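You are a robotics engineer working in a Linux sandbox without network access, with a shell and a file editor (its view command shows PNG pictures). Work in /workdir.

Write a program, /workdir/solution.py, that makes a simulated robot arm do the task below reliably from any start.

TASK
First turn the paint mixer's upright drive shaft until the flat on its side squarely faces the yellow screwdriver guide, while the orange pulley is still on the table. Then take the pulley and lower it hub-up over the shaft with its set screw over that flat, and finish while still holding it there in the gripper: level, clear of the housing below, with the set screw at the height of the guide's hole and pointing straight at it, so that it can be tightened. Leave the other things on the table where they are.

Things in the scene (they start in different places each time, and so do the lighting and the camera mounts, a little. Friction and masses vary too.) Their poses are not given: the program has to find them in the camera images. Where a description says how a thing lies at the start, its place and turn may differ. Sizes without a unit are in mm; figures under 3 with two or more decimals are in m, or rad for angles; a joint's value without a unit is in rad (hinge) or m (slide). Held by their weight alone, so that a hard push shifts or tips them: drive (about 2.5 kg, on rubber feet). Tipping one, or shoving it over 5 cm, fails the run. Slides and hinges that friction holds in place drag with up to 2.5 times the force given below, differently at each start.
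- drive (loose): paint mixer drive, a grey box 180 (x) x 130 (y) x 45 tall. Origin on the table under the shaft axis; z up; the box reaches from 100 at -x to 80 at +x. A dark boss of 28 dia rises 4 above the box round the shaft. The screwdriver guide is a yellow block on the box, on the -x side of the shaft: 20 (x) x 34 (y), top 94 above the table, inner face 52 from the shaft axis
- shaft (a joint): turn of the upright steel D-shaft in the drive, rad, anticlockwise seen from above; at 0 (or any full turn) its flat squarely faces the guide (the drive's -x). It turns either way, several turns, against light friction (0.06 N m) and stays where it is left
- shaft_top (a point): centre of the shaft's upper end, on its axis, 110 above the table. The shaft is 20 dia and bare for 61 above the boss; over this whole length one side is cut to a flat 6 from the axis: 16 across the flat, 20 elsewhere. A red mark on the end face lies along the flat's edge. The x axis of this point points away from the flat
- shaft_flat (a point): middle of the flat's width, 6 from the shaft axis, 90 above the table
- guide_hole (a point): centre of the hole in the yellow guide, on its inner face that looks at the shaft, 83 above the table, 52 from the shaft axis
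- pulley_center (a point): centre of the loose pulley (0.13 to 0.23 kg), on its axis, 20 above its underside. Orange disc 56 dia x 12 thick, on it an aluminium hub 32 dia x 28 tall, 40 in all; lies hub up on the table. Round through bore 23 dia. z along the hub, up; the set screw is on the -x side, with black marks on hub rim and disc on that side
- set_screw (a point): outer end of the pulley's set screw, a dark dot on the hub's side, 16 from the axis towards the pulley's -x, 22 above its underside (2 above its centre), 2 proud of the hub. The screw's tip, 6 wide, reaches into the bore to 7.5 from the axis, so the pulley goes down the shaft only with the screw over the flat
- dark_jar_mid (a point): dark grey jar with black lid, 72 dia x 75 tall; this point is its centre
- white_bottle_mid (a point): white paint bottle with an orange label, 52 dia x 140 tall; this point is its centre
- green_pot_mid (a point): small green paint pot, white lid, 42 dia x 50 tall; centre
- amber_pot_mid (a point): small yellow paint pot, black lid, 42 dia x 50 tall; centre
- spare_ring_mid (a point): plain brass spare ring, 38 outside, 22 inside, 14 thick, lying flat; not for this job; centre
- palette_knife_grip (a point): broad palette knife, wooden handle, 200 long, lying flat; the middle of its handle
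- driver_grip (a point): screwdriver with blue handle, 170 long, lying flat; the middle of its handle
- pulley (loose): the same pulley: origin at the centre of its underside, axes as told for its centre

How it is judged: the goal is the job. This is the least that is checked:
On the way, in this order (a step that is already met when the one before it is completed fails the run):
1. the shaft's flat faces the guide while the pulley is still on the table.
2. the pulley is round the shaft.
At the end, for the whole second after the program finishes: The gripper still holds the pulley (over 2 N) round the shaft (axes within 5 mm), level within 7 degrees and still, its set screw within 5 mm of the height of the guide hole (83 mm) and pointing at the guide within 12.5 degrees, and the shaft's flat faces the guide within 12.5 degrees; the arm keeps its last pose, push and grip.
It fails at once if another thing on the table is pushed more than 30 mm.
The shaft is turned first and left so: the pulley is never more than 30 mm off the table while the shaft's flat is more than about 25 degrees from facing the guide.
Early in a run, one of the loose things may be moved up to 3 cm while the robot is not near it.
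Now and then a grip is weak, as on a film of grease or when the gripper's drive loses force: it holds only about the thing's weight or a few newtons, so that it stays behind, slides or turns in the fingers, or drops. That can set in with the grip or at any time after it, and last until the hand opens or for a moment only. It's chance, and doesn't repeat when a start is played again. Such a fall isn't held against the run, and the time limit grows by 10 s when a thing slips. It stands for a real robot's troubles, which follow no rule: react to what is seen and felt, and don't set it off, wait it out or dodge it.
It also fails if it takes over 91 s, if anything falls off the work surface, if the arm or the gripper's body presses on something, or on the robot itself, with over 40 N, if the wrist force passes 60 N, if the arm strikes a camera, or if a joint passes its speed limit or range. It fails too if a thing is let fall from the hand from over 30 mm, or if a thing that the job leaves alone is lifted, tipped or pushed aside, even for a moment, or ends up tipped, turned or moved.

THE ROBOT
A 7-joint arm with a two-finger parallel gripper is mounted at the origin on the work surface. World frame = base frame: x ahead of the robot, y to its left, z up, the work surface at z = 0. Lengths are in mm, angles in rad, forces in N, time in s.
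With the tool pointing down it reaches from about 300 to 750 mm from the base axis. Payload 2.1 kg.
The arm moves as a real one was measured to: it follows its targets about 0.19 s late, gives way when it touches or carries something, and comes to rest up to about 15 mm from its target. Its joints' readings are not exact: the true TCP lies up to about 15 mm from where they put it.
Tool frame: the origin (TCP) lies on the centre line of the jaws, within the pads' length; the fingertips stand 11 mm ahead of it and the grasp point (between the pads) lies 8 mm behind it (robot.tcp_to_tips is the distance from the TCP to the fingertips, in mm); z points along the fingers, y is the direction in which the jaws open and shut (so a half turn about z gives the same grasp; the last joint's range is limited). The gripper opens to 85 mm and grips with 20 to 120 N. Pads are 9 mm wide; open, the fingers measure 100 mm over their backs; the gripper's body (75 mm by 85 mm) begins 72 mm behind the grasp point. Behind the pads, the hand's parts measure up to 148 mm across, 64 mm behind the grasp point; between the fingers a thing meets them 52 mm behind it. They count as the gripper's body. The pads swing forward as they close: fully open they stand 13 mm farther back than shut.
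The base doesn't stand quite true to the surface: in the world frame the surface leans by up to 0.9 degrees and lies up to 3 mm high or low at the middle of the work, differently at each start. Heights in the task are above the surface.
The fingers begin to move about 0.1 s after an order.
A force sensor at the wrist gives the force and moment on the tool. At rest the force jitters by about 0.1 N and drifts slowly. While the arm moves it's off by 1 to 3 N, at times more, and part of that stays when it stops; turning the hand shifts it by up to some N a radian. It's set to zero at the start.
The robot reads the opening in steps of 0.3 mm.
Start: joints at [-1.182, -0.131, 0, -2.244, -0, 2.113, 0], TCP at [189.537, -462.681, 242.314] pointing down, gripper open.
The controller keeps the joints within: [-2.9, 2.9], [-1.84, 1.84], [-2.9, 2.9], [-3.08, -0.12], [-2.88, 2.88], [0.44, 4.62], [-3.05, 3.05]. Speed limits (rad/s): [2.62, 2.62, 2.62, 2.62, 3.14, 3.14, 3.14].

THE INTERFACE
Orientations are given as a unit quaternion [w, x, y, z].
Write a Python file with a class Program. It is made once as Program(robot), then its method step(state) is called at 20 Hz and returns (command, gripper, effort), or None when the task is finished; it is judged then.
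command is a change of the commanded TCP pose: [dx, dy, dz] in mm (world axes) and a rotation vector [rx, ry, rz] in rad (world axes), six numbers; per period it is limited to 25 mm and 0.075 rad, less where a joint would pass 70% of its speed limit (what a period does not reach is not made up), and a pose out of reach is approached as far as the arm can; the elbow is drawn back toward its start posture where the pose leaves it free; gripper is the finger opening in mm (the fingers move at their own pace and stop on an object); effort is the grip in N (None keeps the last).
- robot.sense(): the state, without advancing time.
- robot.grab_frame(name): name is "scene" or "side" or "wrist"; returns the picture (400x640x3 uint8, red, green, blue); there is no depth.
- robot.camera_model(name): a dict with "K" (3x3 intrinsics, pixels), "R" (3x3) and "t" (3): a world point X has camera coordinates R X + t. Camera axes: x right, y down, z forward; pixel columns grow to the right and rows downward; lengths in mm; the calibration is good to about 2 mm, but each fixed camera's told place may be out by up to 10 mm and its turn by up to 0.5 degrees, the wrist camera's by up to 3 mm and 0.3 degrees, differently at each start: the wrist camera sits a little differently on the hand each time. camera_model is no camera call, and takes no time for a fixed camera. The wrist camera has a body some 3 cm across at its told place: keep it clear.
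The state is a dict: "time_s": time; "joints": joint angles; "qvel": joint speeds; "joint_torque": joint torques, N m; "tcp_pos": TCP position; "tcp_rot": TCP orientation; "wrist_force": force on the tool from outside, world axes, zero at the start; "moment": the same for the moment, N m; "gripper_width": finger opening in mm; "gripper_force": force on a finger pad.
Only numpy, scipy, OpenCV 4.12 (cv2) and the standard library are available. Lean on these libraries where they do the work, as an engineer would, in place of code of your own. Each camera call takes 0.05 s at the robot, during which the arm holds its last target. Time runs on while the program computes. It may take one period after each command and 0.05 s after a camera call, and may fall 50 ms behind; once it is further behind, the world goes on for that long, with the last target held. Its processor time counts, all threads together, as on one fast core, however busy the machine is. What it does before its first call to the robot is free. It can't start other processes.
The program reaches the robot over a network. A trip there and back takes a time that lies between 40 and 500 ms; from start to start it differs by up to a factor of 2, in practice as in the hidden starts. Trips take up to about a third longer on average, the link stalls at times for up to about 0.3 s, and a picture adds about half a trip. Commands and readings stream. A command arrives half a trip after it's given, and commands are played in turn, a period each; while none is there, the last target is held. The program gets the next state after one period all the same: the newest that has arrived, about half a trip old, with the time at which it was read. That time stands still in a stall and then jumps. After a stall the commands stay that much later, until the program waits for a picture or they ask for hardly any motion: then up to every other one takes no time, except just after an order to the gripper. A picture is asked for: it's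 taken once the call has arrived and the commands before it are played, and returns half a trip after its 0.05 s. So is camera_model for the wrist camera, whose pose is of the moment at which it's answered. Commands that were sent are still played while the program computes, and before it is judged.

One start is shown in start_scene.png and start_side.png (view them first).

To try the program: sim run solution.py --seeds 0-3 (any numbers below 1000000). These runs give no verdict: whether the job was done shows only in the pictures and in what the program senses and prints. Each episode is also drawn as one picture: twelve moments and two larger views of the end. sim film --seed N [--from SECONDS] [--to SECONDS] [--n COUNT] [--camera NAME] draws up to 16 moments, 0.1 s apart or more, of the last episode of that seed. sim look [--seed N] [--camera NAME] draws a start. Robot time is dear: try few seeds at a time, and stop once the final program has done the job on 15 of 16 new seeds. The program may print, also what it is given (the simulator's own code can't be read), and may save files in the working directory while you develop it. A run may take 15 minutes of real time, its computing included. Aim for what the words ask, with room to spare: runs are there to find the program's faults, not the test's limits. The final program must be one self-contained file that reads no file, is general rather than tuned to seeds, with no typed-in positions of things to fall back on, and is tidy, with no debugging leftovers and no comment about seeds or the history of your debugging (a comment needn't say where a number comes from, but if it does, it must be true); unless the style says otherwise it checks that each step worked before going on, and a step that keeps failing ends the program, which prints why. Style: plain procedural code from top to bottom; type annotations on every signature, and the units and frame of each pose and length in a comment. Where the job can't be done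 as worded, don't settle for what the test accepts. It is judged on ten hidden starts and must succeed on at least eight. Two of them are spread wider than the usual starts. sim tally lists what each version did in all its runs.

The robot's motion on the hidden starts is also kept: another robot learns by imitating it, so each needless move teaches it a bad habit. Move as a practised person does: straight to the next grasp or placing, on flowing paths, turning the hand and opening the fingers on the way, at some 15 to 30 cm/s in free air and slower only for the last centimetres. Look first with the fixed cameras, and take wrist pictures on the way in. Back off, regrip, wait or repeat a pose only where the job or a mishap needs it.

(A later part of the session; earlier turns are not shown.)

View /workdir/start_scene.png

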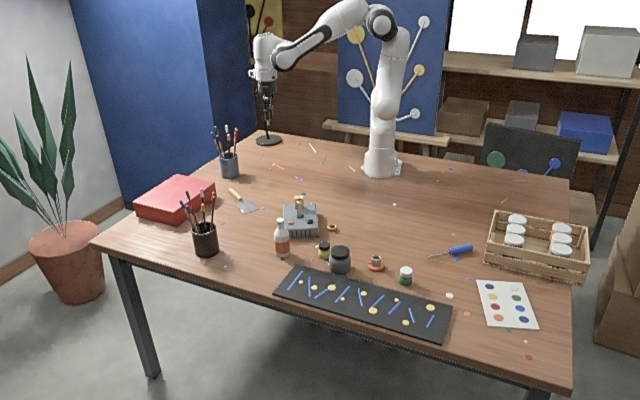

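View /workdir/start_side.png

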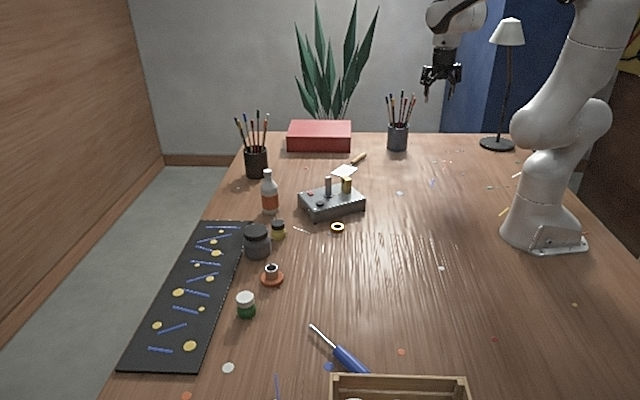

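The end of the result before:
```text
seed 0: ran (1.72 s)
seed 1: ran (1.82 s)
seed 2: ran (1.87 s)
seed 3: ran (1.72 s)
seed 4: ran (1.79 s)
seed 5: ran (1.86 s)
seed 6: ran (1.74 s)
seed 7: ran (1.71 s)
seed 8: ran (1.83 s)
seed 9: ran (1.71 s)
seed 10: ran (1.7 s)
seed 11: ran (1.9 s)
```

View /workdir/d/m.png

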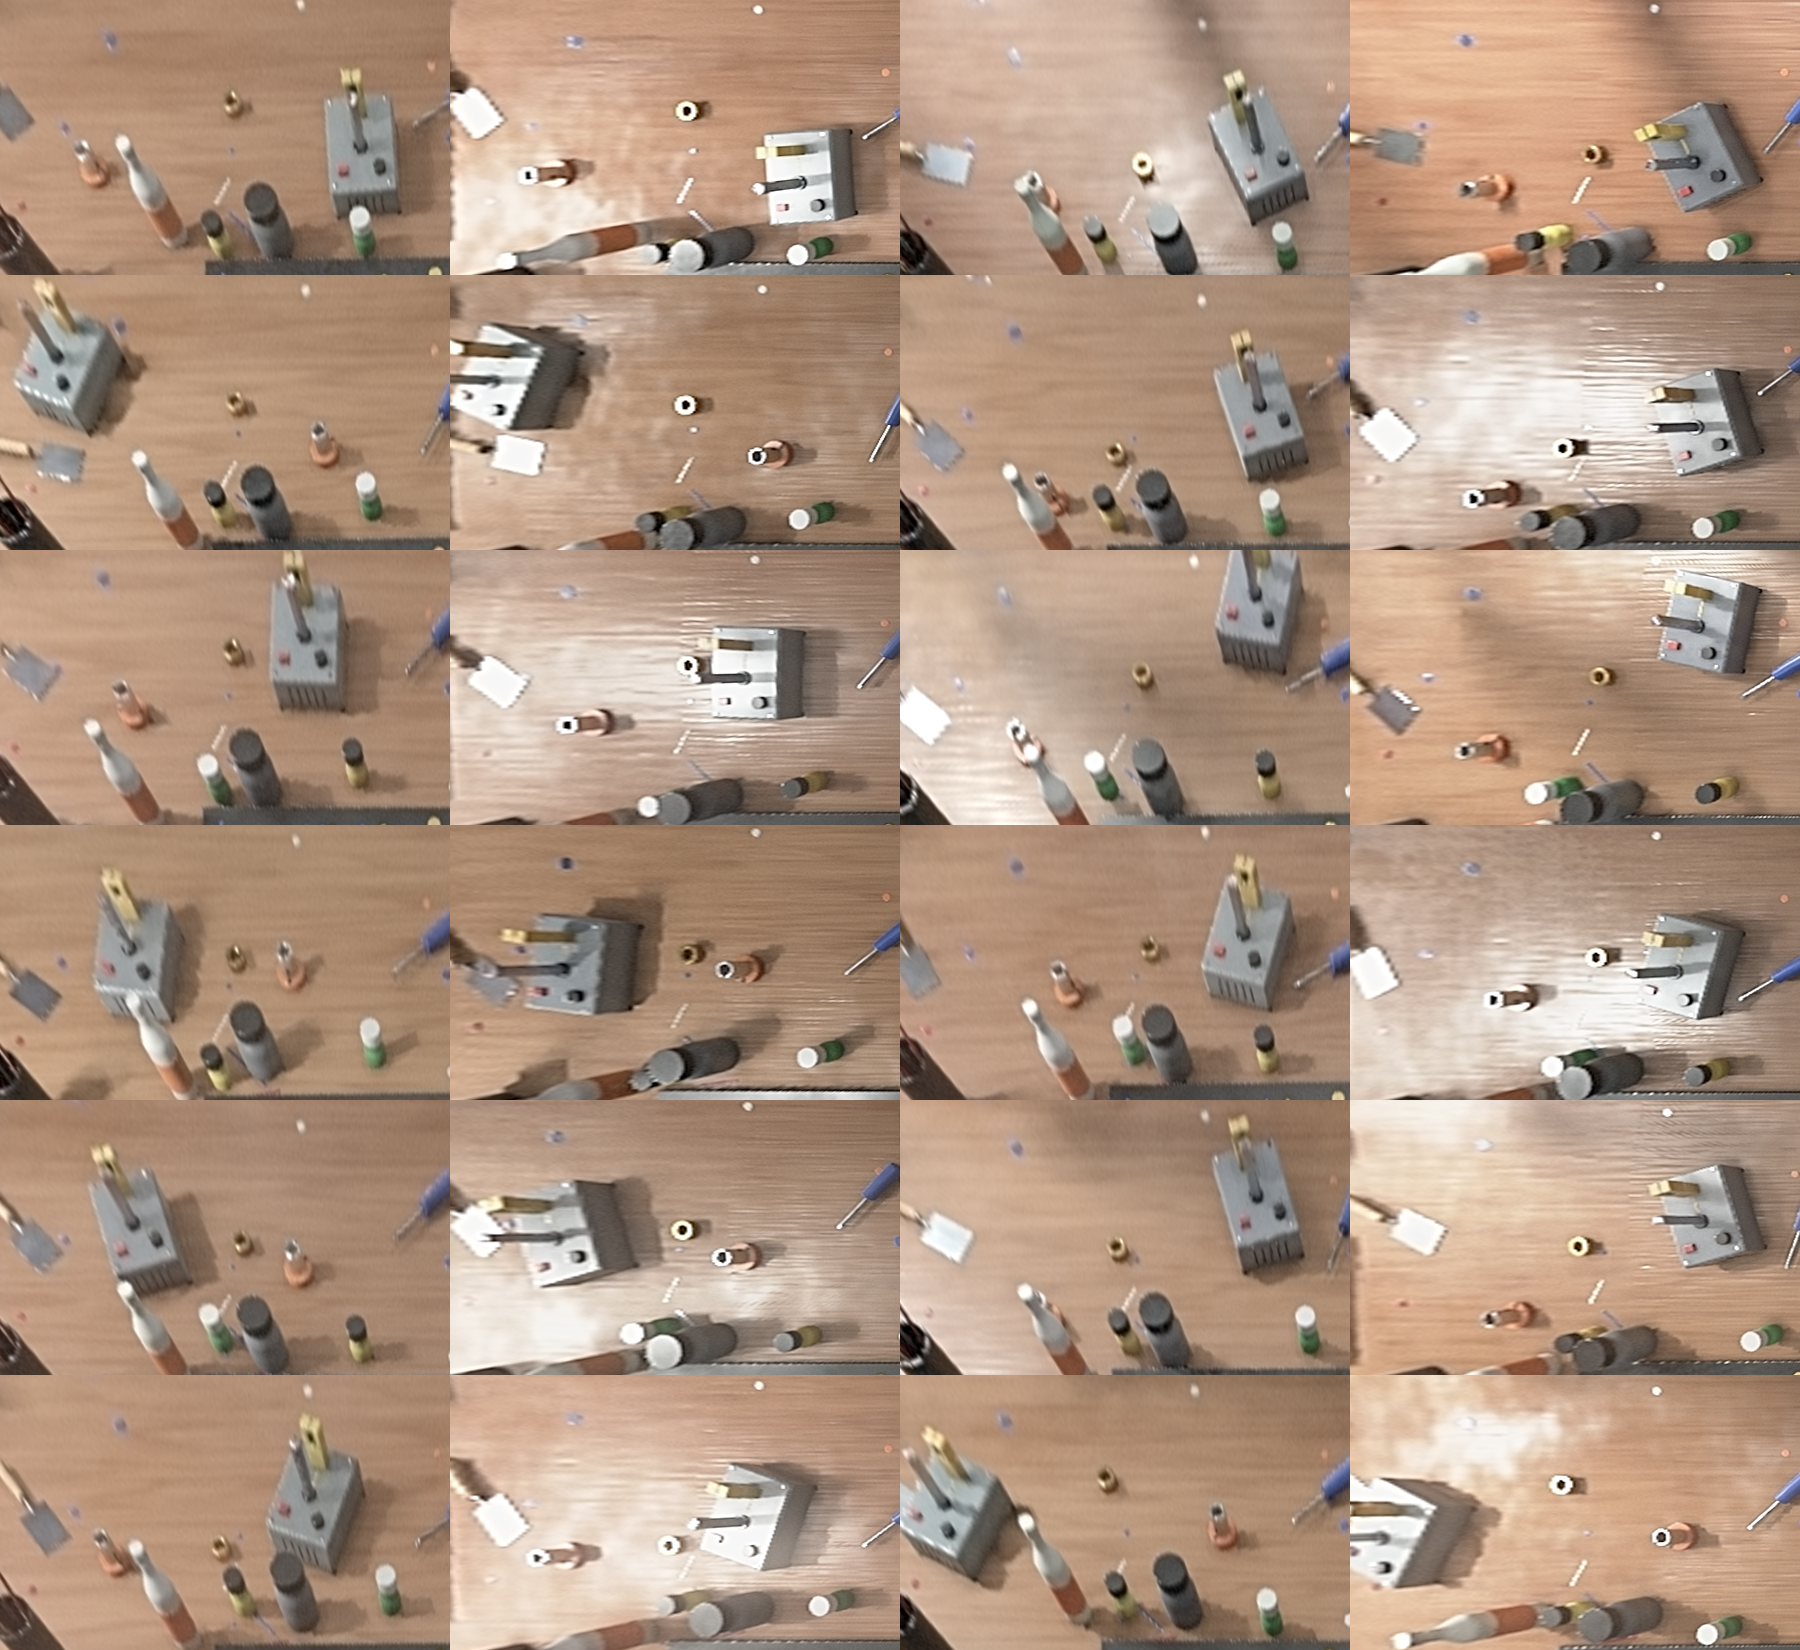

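```bash
cd /workdir; cat > c.py <<'E'
import pickle,numpy as np
d=pickle.load(open('d/s0.pkl','rb'))
def f(n,u,v,z):
    m=d[n][1];C=-m['R'].T@m['t'];P=np.array([250+2*v,-450+2*u,12.]);return C+(P-C)*(z-C[2])/(12-C[2])
print(f('scene',360,148,49),f('side',800-450,183,49),f('scene',95,177,12),f('side',565-450,173,12))
E
python3 c.py
cat > probe1.py <<'E'
import numpy as np, cv2, pickle, time, os
from scipy.spatial.transform import Rotation as Rot
def down(y): return Rot.from_euler('z',y)*Rot.from_euler('x',np.pi)
class Program:
    def __init__(s, robot):
        s.r=robot; s.g=s.run(); s.log=[]; s.pics=[]; s.w=85
    def move(s,p,yaw,v=250):
        p=np.array(p,float);p0=s.p.copy();R0=s.R;rv=(down(yaw)*R0.inv()).as_rotvec()
        n=int(max(np.linalg.norm(p-p0)/v*1.5,np.linalg.norm(rv)/1.4*1.5,.4)*20)+1
        for i in range(1,n+1):
            u=i/n;u=u*u*(3-2*u);q=p0+(p-p0)*u;R=Rot.from_rotvec(rv*u)*R0
            c=np.r_[q-s.p,(R*s.R.inv()).as_rotvec()];s.p=q;s.R=R
            yield c,s.w,40
    def wait(s,n):
        for i in range(n): yield np.zeros(6),s.w,40
    def pic(s):
        t0=s.r.sense()['time_s'];im=s.r.grab_frame('wrist');a=s.r.sense();m=s.r.camera_model('wrist');b=s.r.sense()
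        print(t0,a['time_s'],b['time_s'],(b['tcp_pos']-s.p).round(2),(Rot.from_quat(b['tcp_rot'],scalar_first=True)*s.R.inv()).as_rotvec().round(4))
        s.pics.append((im,m,b))
    def run(s):
        s.p=s.st['tcp_pos'].copy();s.R=Rot.from_quat(s.st['tcp_rot'],scalar_first=True)
        s.pic()
        for p,y in [((590,280,250),0),((590,280,170),0),((590,280,140),0),((590,280,140),1.2),((590,280,140),-1.2),((590,280,200),0),((610,-250,200),0),((610,-250,100),0),((610,-250,100),-1.5),((610,-250,70),-1.5)]:
            yield from s.move(p,y); yield from s.wait(12); s.pic()
            if p[2]==170: s.w=45
        for d in [(1,0,0)]*3+[(-1,0,0)]*4+[(0,1,0)]*3:
            yield from s.move(s.p+d,-1.5);yield from s.wait(3)
        s.w=0; yield from s.wait(20); s.pic()
        pickle.dump((s.log,s.pics),open('d/p1.pkl','wb'))
    def step(s, st):
        s.st=st;o=next(s.g,None);s.log.append((st,s.p.copy(),s.R.as_quat()));return o
E
```

```text
[595.98290347 279.4517905   49.        ] [609.91496426 290.22265823  49.        ] [ 604. -260.   12.] [ 596. -220.   12.]
```

```bash
cd /workdir; sed -i 's/610,-250/600,-235/g' probe1.py; sim run probe1.py --seeds 0; python3 -c "
import pickle,cv2,numpy as np
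l,p=pickle.load(open('d/p1.pkl','rb'))
I=[x[0] for x in p]
cv2.imwrite('d/m.png',np.vstack([np.hstack(I[i:i+3]) for i in (0,3,6,9)])[...,::-1])"
```

View /workdir/d/m.png

```text
seed 0: ran (34.17 s)
  peaks (forces smoothed over 0.04 s; joint_speed as a share of its limit): {'wrist_N': 1.62, 'joint_speed': 0.42}
  printed:
    0.0 0.1 0.15 [-0. -0. -0.] [ 0. -0. -0.]
    5.8417 5.975 6.025 [-1.25 -2.4  -3.84] [ 0.0017 -0.0107 -0.0056]
    7.1333 7.2583 7.325 [ 0.19 -3.74 -6.6 ] [-0.0188  0.0082 -0.0054]
    8.3833 8.5167 8.6333 [ 0.11 -4.84 -1.82] [-0.0232  0.0039 -0.0089]
    10.525 10.6833 10.725 [-1.11 -0.77  0.01] [-0.001   0.0111 -0.017 ]
    13.925 14.0667 14.1167 [ 0.46 -2.73 -0.47] [-0.0136  0.0036  0.0166]
    16.0167 16.15 16.2 [ 0.81  3.62 -7.12] [ 0.0158 -0.0019 -0.0203]
    19.9 20.0583 20.125 [-2.72  0.39 -2.39] [-0.019  -0.0061 -0.0074]
    21.375 21.5083 21.5583 [-2.43  0.62 -5.76] [-0.0066  0.0177 -0.0056]
    23.8083 24.3333 24.375 [-0.94 -0.11 -2.55] [-0.0018  0.0082  0.0149]
    25.425 25.5833 25.6333 [-2.03  3.85 -2.3 ] [0.0164 0.0097 0.0082]
    32.6417 32.7917 32.85 [-0.24  3.21 -3.94] [0.0169 0.0108 0.0078]
seed 0 drawn, picture: /workdir/pics/film_14_0.png
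1 run
```

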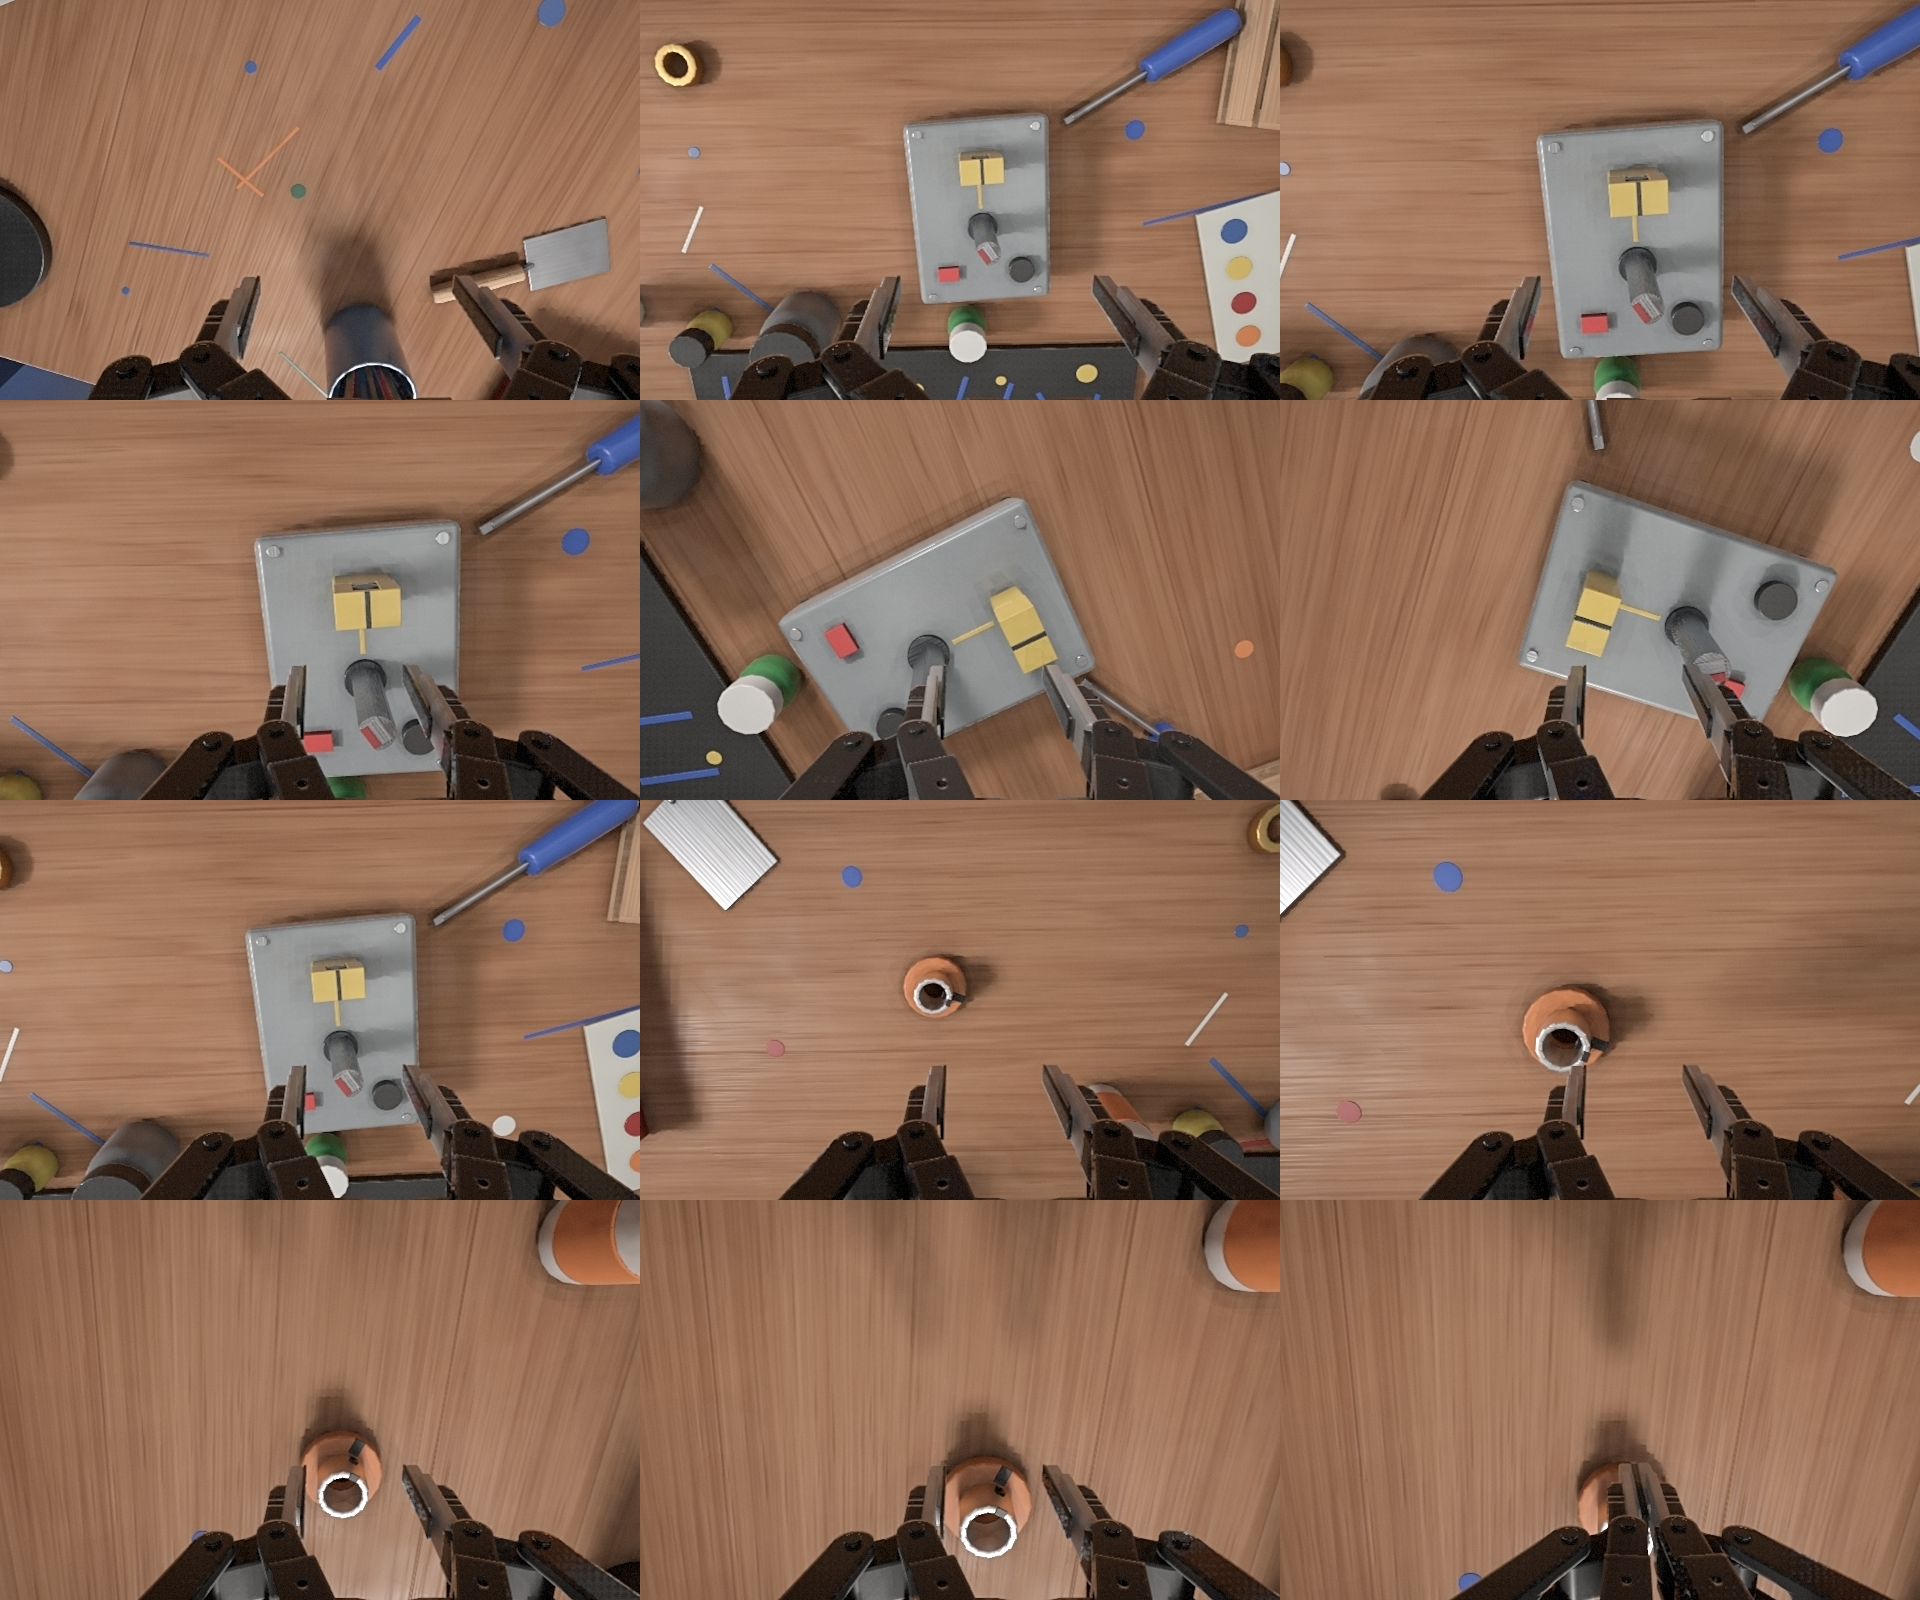

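```bash
cd /workdir; python3 -c "
import pickle,cv2,numpy as np
from scipy.spatial.transform import Rotation as R
np.set_printoptions(precision=2,suppress=True,linewidth=200)
l,p=pickle.load(open('d/p1.pkl','rb'))
def z(i,u,v,h=60):return cv2.resize(p[i][0][v-h:v+h,u-h:u+h],(600,600),interpolation=cv2.INTER_CUBIC)
cv2.imwrite('d/m.png',np.vstack([np.hstack([z(2,360,285),z(3,370,300),z(3,365,205)]),np.hstack([z(7,295,187),z(8,285,228),z(10,345,305)])])[...,::-1])
for im,m,s in p:
  T=R.from_quat(s['tcp_rot'],scalar_first=True).as_matrix()
  print(T.T@(-m['R'].T@m['t']-s['tcp_pos']), R.from_matrix(T.T@m['R'].T).as_rotvec()*1000)
for i,(s,c,q) in enumerate(l):
  if (i<175 and i%3==0) or (i>465 and i%2==0): print(i,round(s['time_s'],2),c,s['tcp_pos']-c,(R.from_quat(s['tcp_rot'],scalar_first=True)*R.from_quat(q).inv()).as_rotvec()*57.3,s['wrist_force'],s['gripper_width'])
"
```

View /workdir/d/m.png

```text
[ -83.24   16.06 -161.52] [ -231.16   230.63 -1558.78]
[ -83.24   16.06 -161.52] [ -231.16   230.62 -1558.77]
[ -83.24   16.06 -161.52] [ -231.16   230.62 -1558.77]
[ -83.24   16.06 -161.52] [ -231.16   230.62 -1558.77]
[ -83.24   16.06 -161.52] [ -231.17   230.62 -1558.77]
[ -83.24   16.06 -161.52] [ -231.16   230.62 -1558.77]
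[ -83.24   16.06 -161.52] [ -231.16   230.62 -1558.75]
[ -83.23   16.05 -161.53] [ -231.21   230.52 -1558.81]
[ -83.24   16.06 -161.53] [ -231.19   230.54 -1558.8 ]
[ -83.24   16.06 -161.52] [ -231.18   230.63 -1558.78]
[ -83.24   16.06 -161.52] [ -231.16   230.63 -1558.77]
[ -83.24   16.06 -161.52] [ -231.16   230.63 -1558.77]
0 0.0 [ 189.76 -462.62  242.6 ] [-0.11 -0.21 -0.  ] [-0.   -0.   -0.02] [0. 0. 0.] 85.39999999999999
3 0.27 [ 191.44 -459.5   242.63] [-1.8  -3.34 -0.03] [-0.  -0.  -0.3] [ 0.   -0.15 -0.08] 85.39999999999999
6 0.44 [ 195.04 -452.82  242.7 ] [-5.26 -9.96 -0.1 ] [-0.   0.  -0.9] [-0.21 -0.19  0.12] 85.11999999999999
9 0.59 [ 200.44 -442.81  242.8 ] [ -9.05 -18.89  -0.62] [ 0.04  0.04 -1.59] [-1.03  0.07 -0.39] 85.11999999999999
12 0.72 [ 207.5  -429.71  242.93] [-12.68 -28.9   -2.36] [ 0.21  0.16 -2.27] [-0.94 -0.74  0.02] 85.11999999999999
15 0.9 [ 216.11 -413.73  243.09] [-13.61 -35.38  -4.96] [ 0.48  0.39 -2.46] [-0.82 -0.9  -0.45] 85.11999999999999
18 1.05 [ 226.15 -395.11  243.27] [-15.97 -41.98  -5.4 ] [ 0.52  0.57 -2.72] [-0.4  -0.13  0.19] 85.11999999999999
21 1.2 [ 237.49 -374.07  243.48] [-18.63 -47.81  -5.01] [ 0.42  0.77 -2.86] [ 0.51  0.76 -0.5 ] 85.11999999999999
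24 1.35 [ 250.01 -350.84  243.72] [-21.41 -53.13  -4.65] [ 0.24  1.02 -2.98] [-1.1   0.81 -1.62] 85.11999999999999
27 1.49 [ 263.59 -325.64  243.97] [-23.82 -58.77  -4.57] [ 0.11  1.1  -3.37] [-0.15  0.61  0.19] 85.11999999999999
30 1.65 [ 278.11 -298.7   244.24] [-23.98 -61.25  -4.58] [-0.    1.05 -3.55] [-0.44  0.68  1.3 ] 85.11999999999999
33 1.79 [ 293.44 -270.25  244.52] [-25.34 -65.93  -4.65] [-0.15  0.93 -3.97] [-2.11  0.35 -0.69] 85.11999999999999
36 1.94 [ 309.47 -240.51  244.81] [-25.89 -68.48  -4.7 ] [-0.27  0.82 -4.23] [ 0.79 -0.39 -0.51] 85.11999999999999
39 2.1 [ 326.06 -209.72  245.12] [-25.77 -68.38  -4.52] [-0.33  0.75 -4.3 ] [-1.33 -0.01  1.1 ] 85.11999999999999
42 2.24 [ 343.11 -178.09  245.44] [-27.44 -71.06  -4.25] [-0.41  0.68 -4.63] [-0.62 -1.06  0.2 ] 85.11999999999999
45 2.4 [ 360.48 -145.86  245.76] [-27.27 -69.86  -3.91] [-0.52  0.58 -4.61] [-1.19 -0.46 -1.13] 85.11999999999999
48 2.54 [ 378.05 -113.25  246.08] [-28.94 -71.86  -3.65] [-0.64  0.45 -4.87] [-3.53 -0.57  0.32] 85.11999999999999
51 2.7 [395.71 -80.49 246.41] [-29.97 -69.5   -4.35] [-0.74  0.38 -4.79] [-1.5   0.93 -1.11] 85.11999999999999
54 2.85 [413.32 -47.81 246.73] [-35.12 -68.36  -5.84] [-0.9   0.46 -4.85] [-0.99 -1.44  0.62] 85.11999999999999
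57 3.0 [430.78 -15.43 247.06] [-39.85 -67.99  -4.17] [-1.31  0.21 -4.88] [-2.99 -2.47  0.75] 85.11999999999999
60 3.14 [447.94  16.42 247.37] [-43.34 -69.49  -1.79] [-1.6  -0.06 -5.01] [-1.93 -0.05  0.22] 85.11999999999999
63 3.3 [464.7   47.52 247.68] [-43.86 -66.12  -0.37] [-1.42 -0.16 -4.85] [-1.69 -1.24 -0.33] 85.11999999999999
66 3.45 [480.93  77.63 247.98] [-44.09 -62.99   0.14] [-0.8  -0.21 -4.89] [-2.66 -0.59  1.19] 85.11999999999999
69 3.59 [496.51 106.54 248.27] [-44.59 -60.51   0.35] [-0.02 -0.21 -5.05] [-2.81  0.04 -0.05] 85.11999999999999
72 3.75 [511.32 134.   248.55] [-43.1  -56.46   0.68] [ 0.22 -0.16 -4.73] [-2.29 -0.64 -0.31] 85.11999999999999
75 3.89 [525.22 159.81 248.8 ] [-42.28 -55.73   0.86] [ 0.25 -0.22 -4.6 ] [-1.82 -0.65 -1.21] 85.11999999999999
78 4.05 [538.11 183.72 249.04] [-38.6  -51.18   0.75] [ 0.33 -0.44 -4.11] [-2.09 -0.96  0.41] 85.11999999999999
81 4.19 [549.86 205.52 249.26] [-35.63 -48.47   0.31] [ 0.49 -0.74 -3.84] [-1.41 -2.36  0.3 ] 85.11999999999999
84 4.34 [560.34 224.98 249.45] [-32.07 -42.9   -0.41] [ 0.71 -0.94 -3.36] [-3.11 -1.47 -0.85] 85.11999999999999
87 4.5 [569.44 241.86 249.62] [-28.92 -35.88  -0.71] [ 0.86 -0.84 -2.74] [-2.56 -0.67 -0.84] 85.11999999999999
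90 4.65 [577.04 255.95 249.76] [-25.93 -30.7   -0.72] [ 0.97 -0.7  -2.25] [-1.94 -1.03 -0.43] 85.11999999999999
93 4.8 [583.   267.01 249.87] [-22.43 -25.28  -0.95] [ 1.06 -0.54 -1.73] [-3.14 -1.55 -0.65] 85.11999999999999
96 4.94 [587.21 274.82 249.95] [-18.97 -19.87  -1.4 ] [ 1.13 -0.4  -1.26] [-1.84 -0.91  0.78] 85.11999999999999
99 5.08 [589.54 279.15 249.99] [-14.98 -13.41  -1.91] [ 1.18 -0.27 -0.81] [-2.75 -1.25 -1.02] 85.11999999999999
102 5.25 [590. 280. 250.] [-9.82 -5.03 -2.47] [ 1.22 -0.16 -0.31] [-2.77 -2.25  0.31] 85.11999999999999
105 5.4 [590. 280. 250.] [-6.33 -0.59 -2.96] [ 1.17 -0.13 -0.12] [-3.17 -0.53 -0.7 ] 85.11999999999999
108 5.55 [590. 280. 250.] [-4.15  0.06 -3.37] [ 0.95 -0.2  -0.13] [-2.83 -1.1   0.43] 85.11999999999999
111 5.69 [590. 280. 250.] [-2.94 -0.85 -3.41] [ 0.68 -0.33 -0.22] [-2.8  -1.21  0.35] 85.11999999999999
114 5.84 [590.   280.   247.76] [-2.02 -1.66 -1.26] [ 0.41 -0.47 -0.28] [-2.61 -1.38 -0.24] 85.11999999999999
117 6.19 [590.   280.   221.84] [-1.1  -2.45 24.17] [-0.02 -0.66 -0.31] [-3.03 -1.13 -0.17] 85.11999999999999
120 6.33 [590.   280.   187.28] [-1.15 -3.25 56.04] [-0.23 -0.49 -0.36] [-3.58 -1.66  1.88] 85.11999999999999
123 6.48 [590. 280. 170.] [-1.06 -3.4  55.88] [-0.42 -0.03 -0.37] [-4.03 -1.85  1.09] 85.11999999999999
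126 6.64 [590. 280. 170.] [-0.85 -2.55 21.81] [-0.34  0.36 -0.33] [-2.25 -1.75 -0.38] 85.11999999999999
129 6.78 [590. 280. 170.] [-1.68 -2.71 -1.66] [-0.44  0.86 -0.34] [-3.26 -1.72 -1.87] 85.11999999999999
132 6.93 [590. 280. 170.] [-1.02 -3.05 -6.46] [-0.62  0.85 -0.35] [-2.88 -1.08  0.45] 85.11999999999999
135 7.08 [590. 280. 170.] [-0.37 -3.01 -6.25] [-0.76  0.64 -0.32] [-2.78 -1.13 -0.02] 85.11999999999999
138 7.43 [590.   280.   162.22] [ 0.28 -3.87  1.14] [-1.15  0.43 -0.3 ] [-2.85 -1.11 -0.09] 85.11999999999999
141 7.58 [590.   280.   147.78] [ 0.66 -4.13 15.55] [-1.21  0.36 -0.32] [-2.67 -0.96 -0.48] 71.67999999999999
144 7.72 [590. 280. 140.] [ 1.39 -4.6  21.04] [-1.25  0.1  -0.36] [-3.24 -0.73  0.12] 48.99999999999999
147 7.88 [590. 280. 140.] [ 0.61 -4.9  10.91] [-1.27  0.03 -0.36] [-2.67 -0.31  0.5 ] 45.08
150 8.03 [590. 280. 140.] [-0.21 -5.13  0.65] [-1.34  0.22 -0.4 ] [-3.   -1.52 -0.91] 45.08
153 8.18 [590. 280. 140.] [-0.07 -5.14 -1.44] [-1.36  0.25 -0.48] [-2.92 -0.99  0.04] 45.08
156 8.33 [590. 280. 140.] [ 0.1  -4.93 -1.55] [-1.33  0.22 -0.51] [-2.83 -1.45  0.05] 45.08
159 8.72 [590. 280. 140.] [ 0.1  -4.81 -1.84] [-1.34  0.19 -3.04] [-2.77 -1.14  0.05] 45.08
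162 8.88 [590. 280. 140.] [ 0.13 -4.85 -1.86] [-1.36  0.11 -9.37] [-3.   -1.32 -0.44] 45.08
165 9.03 [590. 280. 140.] [ 0.14 -4.84 -1.86] [ -1.36   0.03 -16.12] [-3.04 -1.57  0.7 ] 45.08
168 9.18 [590. 280. 140.] [ 0.17 -4.81 -1.84] [ -1.36  -0.03 -20.67] [-2.97 -2.07  0.04] 45.08
171 9.32 [590. 280. 140.] [-0.25 -3.81 -1.75] [ -1.28  -0.02 -23.74] [-2.53 -1.96 -0.07] 45.08
174 9.45 [590. 280. 140.] [-1.02 -1.93 -1.38] [ -1.02   0.12 -25.73] [-3.12 -2.26  0.91] 45.08
466 25.78 [ 600.58 -235.     70.  ] [-2.63  3.82 -2.38] [0.96 0.55 0.45] [ 0.86 -0.14  0.16] 45.08
468 25.78 [ 600.87 -235.     70.  ] [-2.92  3.82 -2.38] [0.96 0.55 0.45] [ 0.86 -0.14  0.16] 45.08
470 26.04 [ 601. -235.   70.] [-2.95  4.06 -2.53] [0.96 0.55 0.46] [ 0.73 -0.41  0.29] 45.08
472 26.13 [ 601. -235.   70.] [-2.95  4.06 -2.55] [0.96 0.55 0.45] [ 0.67 -0.31  0.04] 45.08
474 26.25 [ 601.03 -235.     70.  ] [-2.96  4.14 -2.63] [0.96 0.56 0.46] [ 0.81 -0.3   0.28] 45.08
476 26.35 [ 601.26 -235.     70.  ] [-3.15  4.26 -2.72] [0.96 0.56 0.46] [ 0.84 -0.39  0.16] 45.08
478 26.44 [ 601.58 -235.     70.  ] [-3.45  4.33 -2.8 ] [0.96 0.57 0.46] [ 0.79 -0.37  0.13] 45.08
480 26.54 [ 601.87 -235.     70.  ] [-3.74  4.34 -2.88] [0.96 0.57 0.46] [ 0.8  -0.19  0.2 ] 45.08
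482 26.65 [ 602. -235.   70.] [-3.89  4.32 -2.96] [0.96 0.57 0.46] [ 0.75 -0.36  0.11] 45.08
484 26.75 [ 602. -235.   70.] [-3.88  4.34 -3.03] [0.96 0.58 0.46] [ 0.67 -0.42  0.07] 45.08
486 26.85 [ 602.03 -235.     70.  ] [-3.89  4.43 -3.1 ] [0.96 0.58 0.46] [ 0.4 -0.3  0.1] 45.08
488 26.92 [ 602.26 -235.     70.  ] [-4.09  4.51 -3.14] [0.96 0.58 0.46] [ 0.71 -0.32 -0.02] 45.08
490 26.92 [ 602.58 -235.     70.  ] [-4.41  4.51 -3.14] [0.96 0.58 0.46] [ 0.71 -0.32 -0.02] 45.08
492 27.15 [ 602.87 -235.     70.  ] [-4.64  4.7  -3.27] [0.97 0.58 0.46] [ 0.78 -0.4   0.1 ] 45.08
494 27.24 [ 603. -235.   70.] [-4.77  4.71 -3.31] [0.97 0.59 0.46] [ 0.69 -0.18  0.08] 45.08
496 27.35 [ 603. -235.   70.] [-4.76  4.72 -3.36] [0.97 0.59 0.46] [ 0.82 -0.44 -0.08] 45.08
498 27.44 [ 602.97 -235.     70.  ] [-4.71  4.79 -3.4 ] [0.97 0.59 0.46] [ 0.63 -0.26  0.03] 45.08
500 27.54 [ 602.74 -235.     70.  ] [-4.44  4.91 -3.44] [0.97 0.59 0.46] [ 0.93 -0.32 -0.03] 45.08
502 27.65 [ 602.42 -235.     70.  ] [-4.08  5.02 -3.48] [0.97 0.59 0.46] [ 0.75 -0.35  0.08] 45.08
504 27.74 [ 602.13 -235.     70.  ] [-3.78  5.06 -3.51] [0.97 0.6  0.46] [ 0.71 -0.34  0.02] 45.08
506 27.85 [ 602. -235.   70.] [-3.66  5.06 -3.54] [0.97 0.6  0.46] [ 0.56 -0.28 -0.  ] 45.08
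508 27.94 [ 602. -235.   70.] [-3.68  5.   -3.57] [0.97 0.6  0.46] [ 0.68 -0.48 -0.02] 45.08
510 28.04 [ 601.97 -235.     70.  ] [-3.69  4.89 -3.59] [0.97 0.6  0.46] [ 0.79 -0.33  0.17] 45.08
512 28.15 [ 601.74 -235.     70.  ] [-3.51  4.76 -3.61] [0.97 0.6  0.46] [ 0.89 -0.31 -0.27] 45.08
514 28.25 [ 601.42 -235.     70.  ] [-3.23  4.66 -3.64] [0.97 0.6  0.46] [ 0.7  -0.36 -0.14] 45.08
516 28.35 [ 601.13 -235.     70.  ] [-2.95  4.63 -3.66] [0.97 0.6  0.46] [ 0.63 -0.35 -0.01] 45.08
518 28.42 [ 601. -235.   70.] [-2.83  4.63 -3.67] [0.97 0.6  0.46] [ 0.51 -0.14  0.22] 45.08
520 28.42 [ 601. -235.   70.] [-2.83  4.63 -3.67] [0.97 0.6  0.46] [ 0.51 -0.14  0.22] 45.08
522 28.42 [ 600.97 -235.     70.  ] [-2.79  4.63 -3.67] [0.97 0.6  0.46] [ 0.51 -0.14  0.22] 45.08
524 28.75 [ 600.74 -235.     70.  ] [-2.65  4.43 -3.72] [0.97 0.6  0.46] [ 0.56 -0.27 -0.07] 45.08
526 28.85 [ 600.42 -235.     70.  ] [-2.36  4.32 -3.74] [0.97 0.6  0.46] [ 0.82 -0.23 -0.04] 45.08
528 28.95 [ 600.13 -235.     70.  ] [-2.09  4.28 -3.75] [0.97 0.61 0.46] [ 0.83 -0.14 -0.03] 45.08
530 29.04 [ 600. -235.   70.] [-1.96  4.29 -3.76] [0.97 0.61 0.46] [ 0.75 -0.13 -0.01] 45.08
532 29.15 [ 600. -235.   70.] [-1.96  4.29 -3.77] [0.97 0.61 0.46] [ 0.85 -0.24 -0.04] 45.08
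534 29.25 [ 599.97 -235.     70.  ] [-1.95  4.24 -3.78] [0.97 0.61 0.46] [ 0.54 -0.05  0.03] 45.08
536 29.35 [ 599.74 -235.     70.  ] [-1.77  4.13 -3.79] [0.97 0.61 0.46] [ 0.82 -0.07  0.33] 45.08
538 29.45 [ 599.42 -235.     70.  ] [-1.49  4.01 -3.8 ] [0.97 0.61 0.46] [ 0.65 -0.1   0.02] 45.08
540 29.55 [ 599.13 -235.     70.  ] [-1.23  3.94 -3.81] [0.97 0.61 0.45] [ 0.75 -0.15 -0.17] 45.08
542 29.63 [ 599. -235.   70.] [-1.1   3.93 -3.82] [0.97 0.61 0.45] [ 0.7  -0.25 -0.1 ] 45.08
544 29.74 [ 599. -235.   70.] [-1.11  3.93 -3.83] [0.97 0.61 0.45] [ 0.91 -0.07 -0.02] 45.08
546 29.84 [ 599.   -234.97   70.  ] [-1.12  3.84 -3.83] [0.97 0.61 0.45] [ 0.77 -0.3  -0.  ] 45.08
548 29.94 [ 599.   -234.74   70.  ] [-1.16  3.52 -3.84] [0.97 0.61 0.45] [ 0.82 -0.03 -0.14] 45.08
550 30.05 [ 599.   -234.42   70.  ] [-1.21  3.08 -3.85] [0.97 0.61 0.45] [ 0.83  0.02 -0.12] 45.08
552 30.15 [ 599.   -234.13   70.  ] [-1.24  2.72 -3.86] [0.97 0.61 0.45] [ 0.64 -0.31  0.1 ] 45.08
554 30.15 [ 599. -234.   70.] [-1.24  2.59 -3.86] [0.97 0.61 0.45] [ 0.64 -0.31  0.1 ] 45.08
556 30.35 [ 599. -234.   70.] [-1.21  2.66 -3.87] [0.97 0.61 0.45] [ 0.88 -0.12 -0.23] 45.08
558 30.45 [ 599.   -233.97   70.  ] [-1.14  2.81 -3.87] [0.97 0.61 0.45] [ 0.8  -0.27 -0.08] 45.08
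560 30.53 [ 599.   -233.74   70.  ] [-1.05  2.83 -3.88] [0.97 0.61 0.45] [ 0.88 -0.35  0.25] 45.08
562 30.64 [ 599.   -233.42   70.  ] [-0.93  2.82 -3.88] [0.97 0.61 0.45] [ 0.74 -0.23 -0.03] 45.08
564 30.74 [ 599.   -233.13   70.  ] [-0.85  2.72 -3.89] [0.97 0.61 0.46] [ 0.61 -0.02  0.1 ] 45.08
566 30.85 [ 599. -233.   70.] [-0.8   2.73 -3.9 ] [0.97 0.61 0.45] [ 0.93 -0.07  0.09] 45.08
568 30.94 [ 599. -233.   70.] [-0.74  2.88 -3.9 ] [0.97 0.61 0.45] [ 0.62 -0.48  0.36] 45.08
570 31.04 [ 599.   -232.97   70.  ] [-0.65  3.08 -3.91] [0.97 0.61 0.45] [ 0.8  -0.28 -0.06] 45.08
572 31.15 [ 599.   -232.74   70.  ] [-0.56  3.1  -3.91] [0.97 0.61 0.45] [ 0.77 -0.28  0.12] 45.08
574 31.25 [ 599.   -232.42   70.  ] [-0.53  2.87 -3.91] [0.97 0.62 0.45] [ 0.98 -0.24 -0.22] 45.08
576 31.35 [ 599.   -232.13   70.  ] [-0.51  2.62 -3.92] [0.97 0.62 0.45] [ 0.84 -0.25  0.  ] 45.08
578 31.43 [ 599. -232.   70.] [-0.48  2.58 -3.92] [0.97 0.62 0.45] [ 0.81 -0.49  0.06] 45.08
580 31.55 [ 599. -232.   70.] [-0.38  2.84 -3.92] [0.97 0.62 0.45] [ 0.9  -0.3   0.22] 45.08
582 31.64 [ 599. -232.   70.] [-0.28  3.09 -3.92] [0.97 0.62 0.45] [ 0.66 -0.17  0.03] 45.08
584 31.74 [ 599. -232.   70.] [-0.22  3.26 -3.93] [0.97 0.62 0.45] [ 0.79 -0.1   0.07] 45.08
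586 31.82 [ 599. -232.   70.] [-0.2   3.3  -3.93] [0.97 0.62 0.45] [ 0.97 -0.24  0.14] 43.68
588 31.82 [ 599. -232.   70.] [-0.2   3.3  -3.93] [0.97 0.62 0.45] [ 0.97 -0.24  0.14] 43.68
590 32.04 [ 599. -232.   70.] [-0.22  3.22 -3.93] [0.97 0.62 0.45] [ 0.94 -0.15 -0.06] 10.36
592 32.15 [ 599. -232.   70.] [-0.24  3.19 -3.93] [0.97 0.62 0.45] [ 0.92 -0.28  0.21] 0.0
594 32.25 [ 599. -232.   70.] [-0.24  3.18 -3.93] [0.97 0.62 0.45] [ 0.9  -0.26  0.01] 0.0
596 32.35 [ 599. -232.   70.] [-0.24  3.2  -3.93] [0.97 0.62 0.45] [ 0.62 -0.2  -0.04] 0.0
598 32.45 [ 599. -232.   70.] [-0.23  3.21 -3.93] [0.97 0.62 0.45] [ 0.89 -0.3  -0.08] 0.0
600 32.53 [ 599. -232.   70.] [-0.23  3.22 -3.94] [0.97 0.62 0.45] [ 0.91 -0.31 -0.05] 0.0
```

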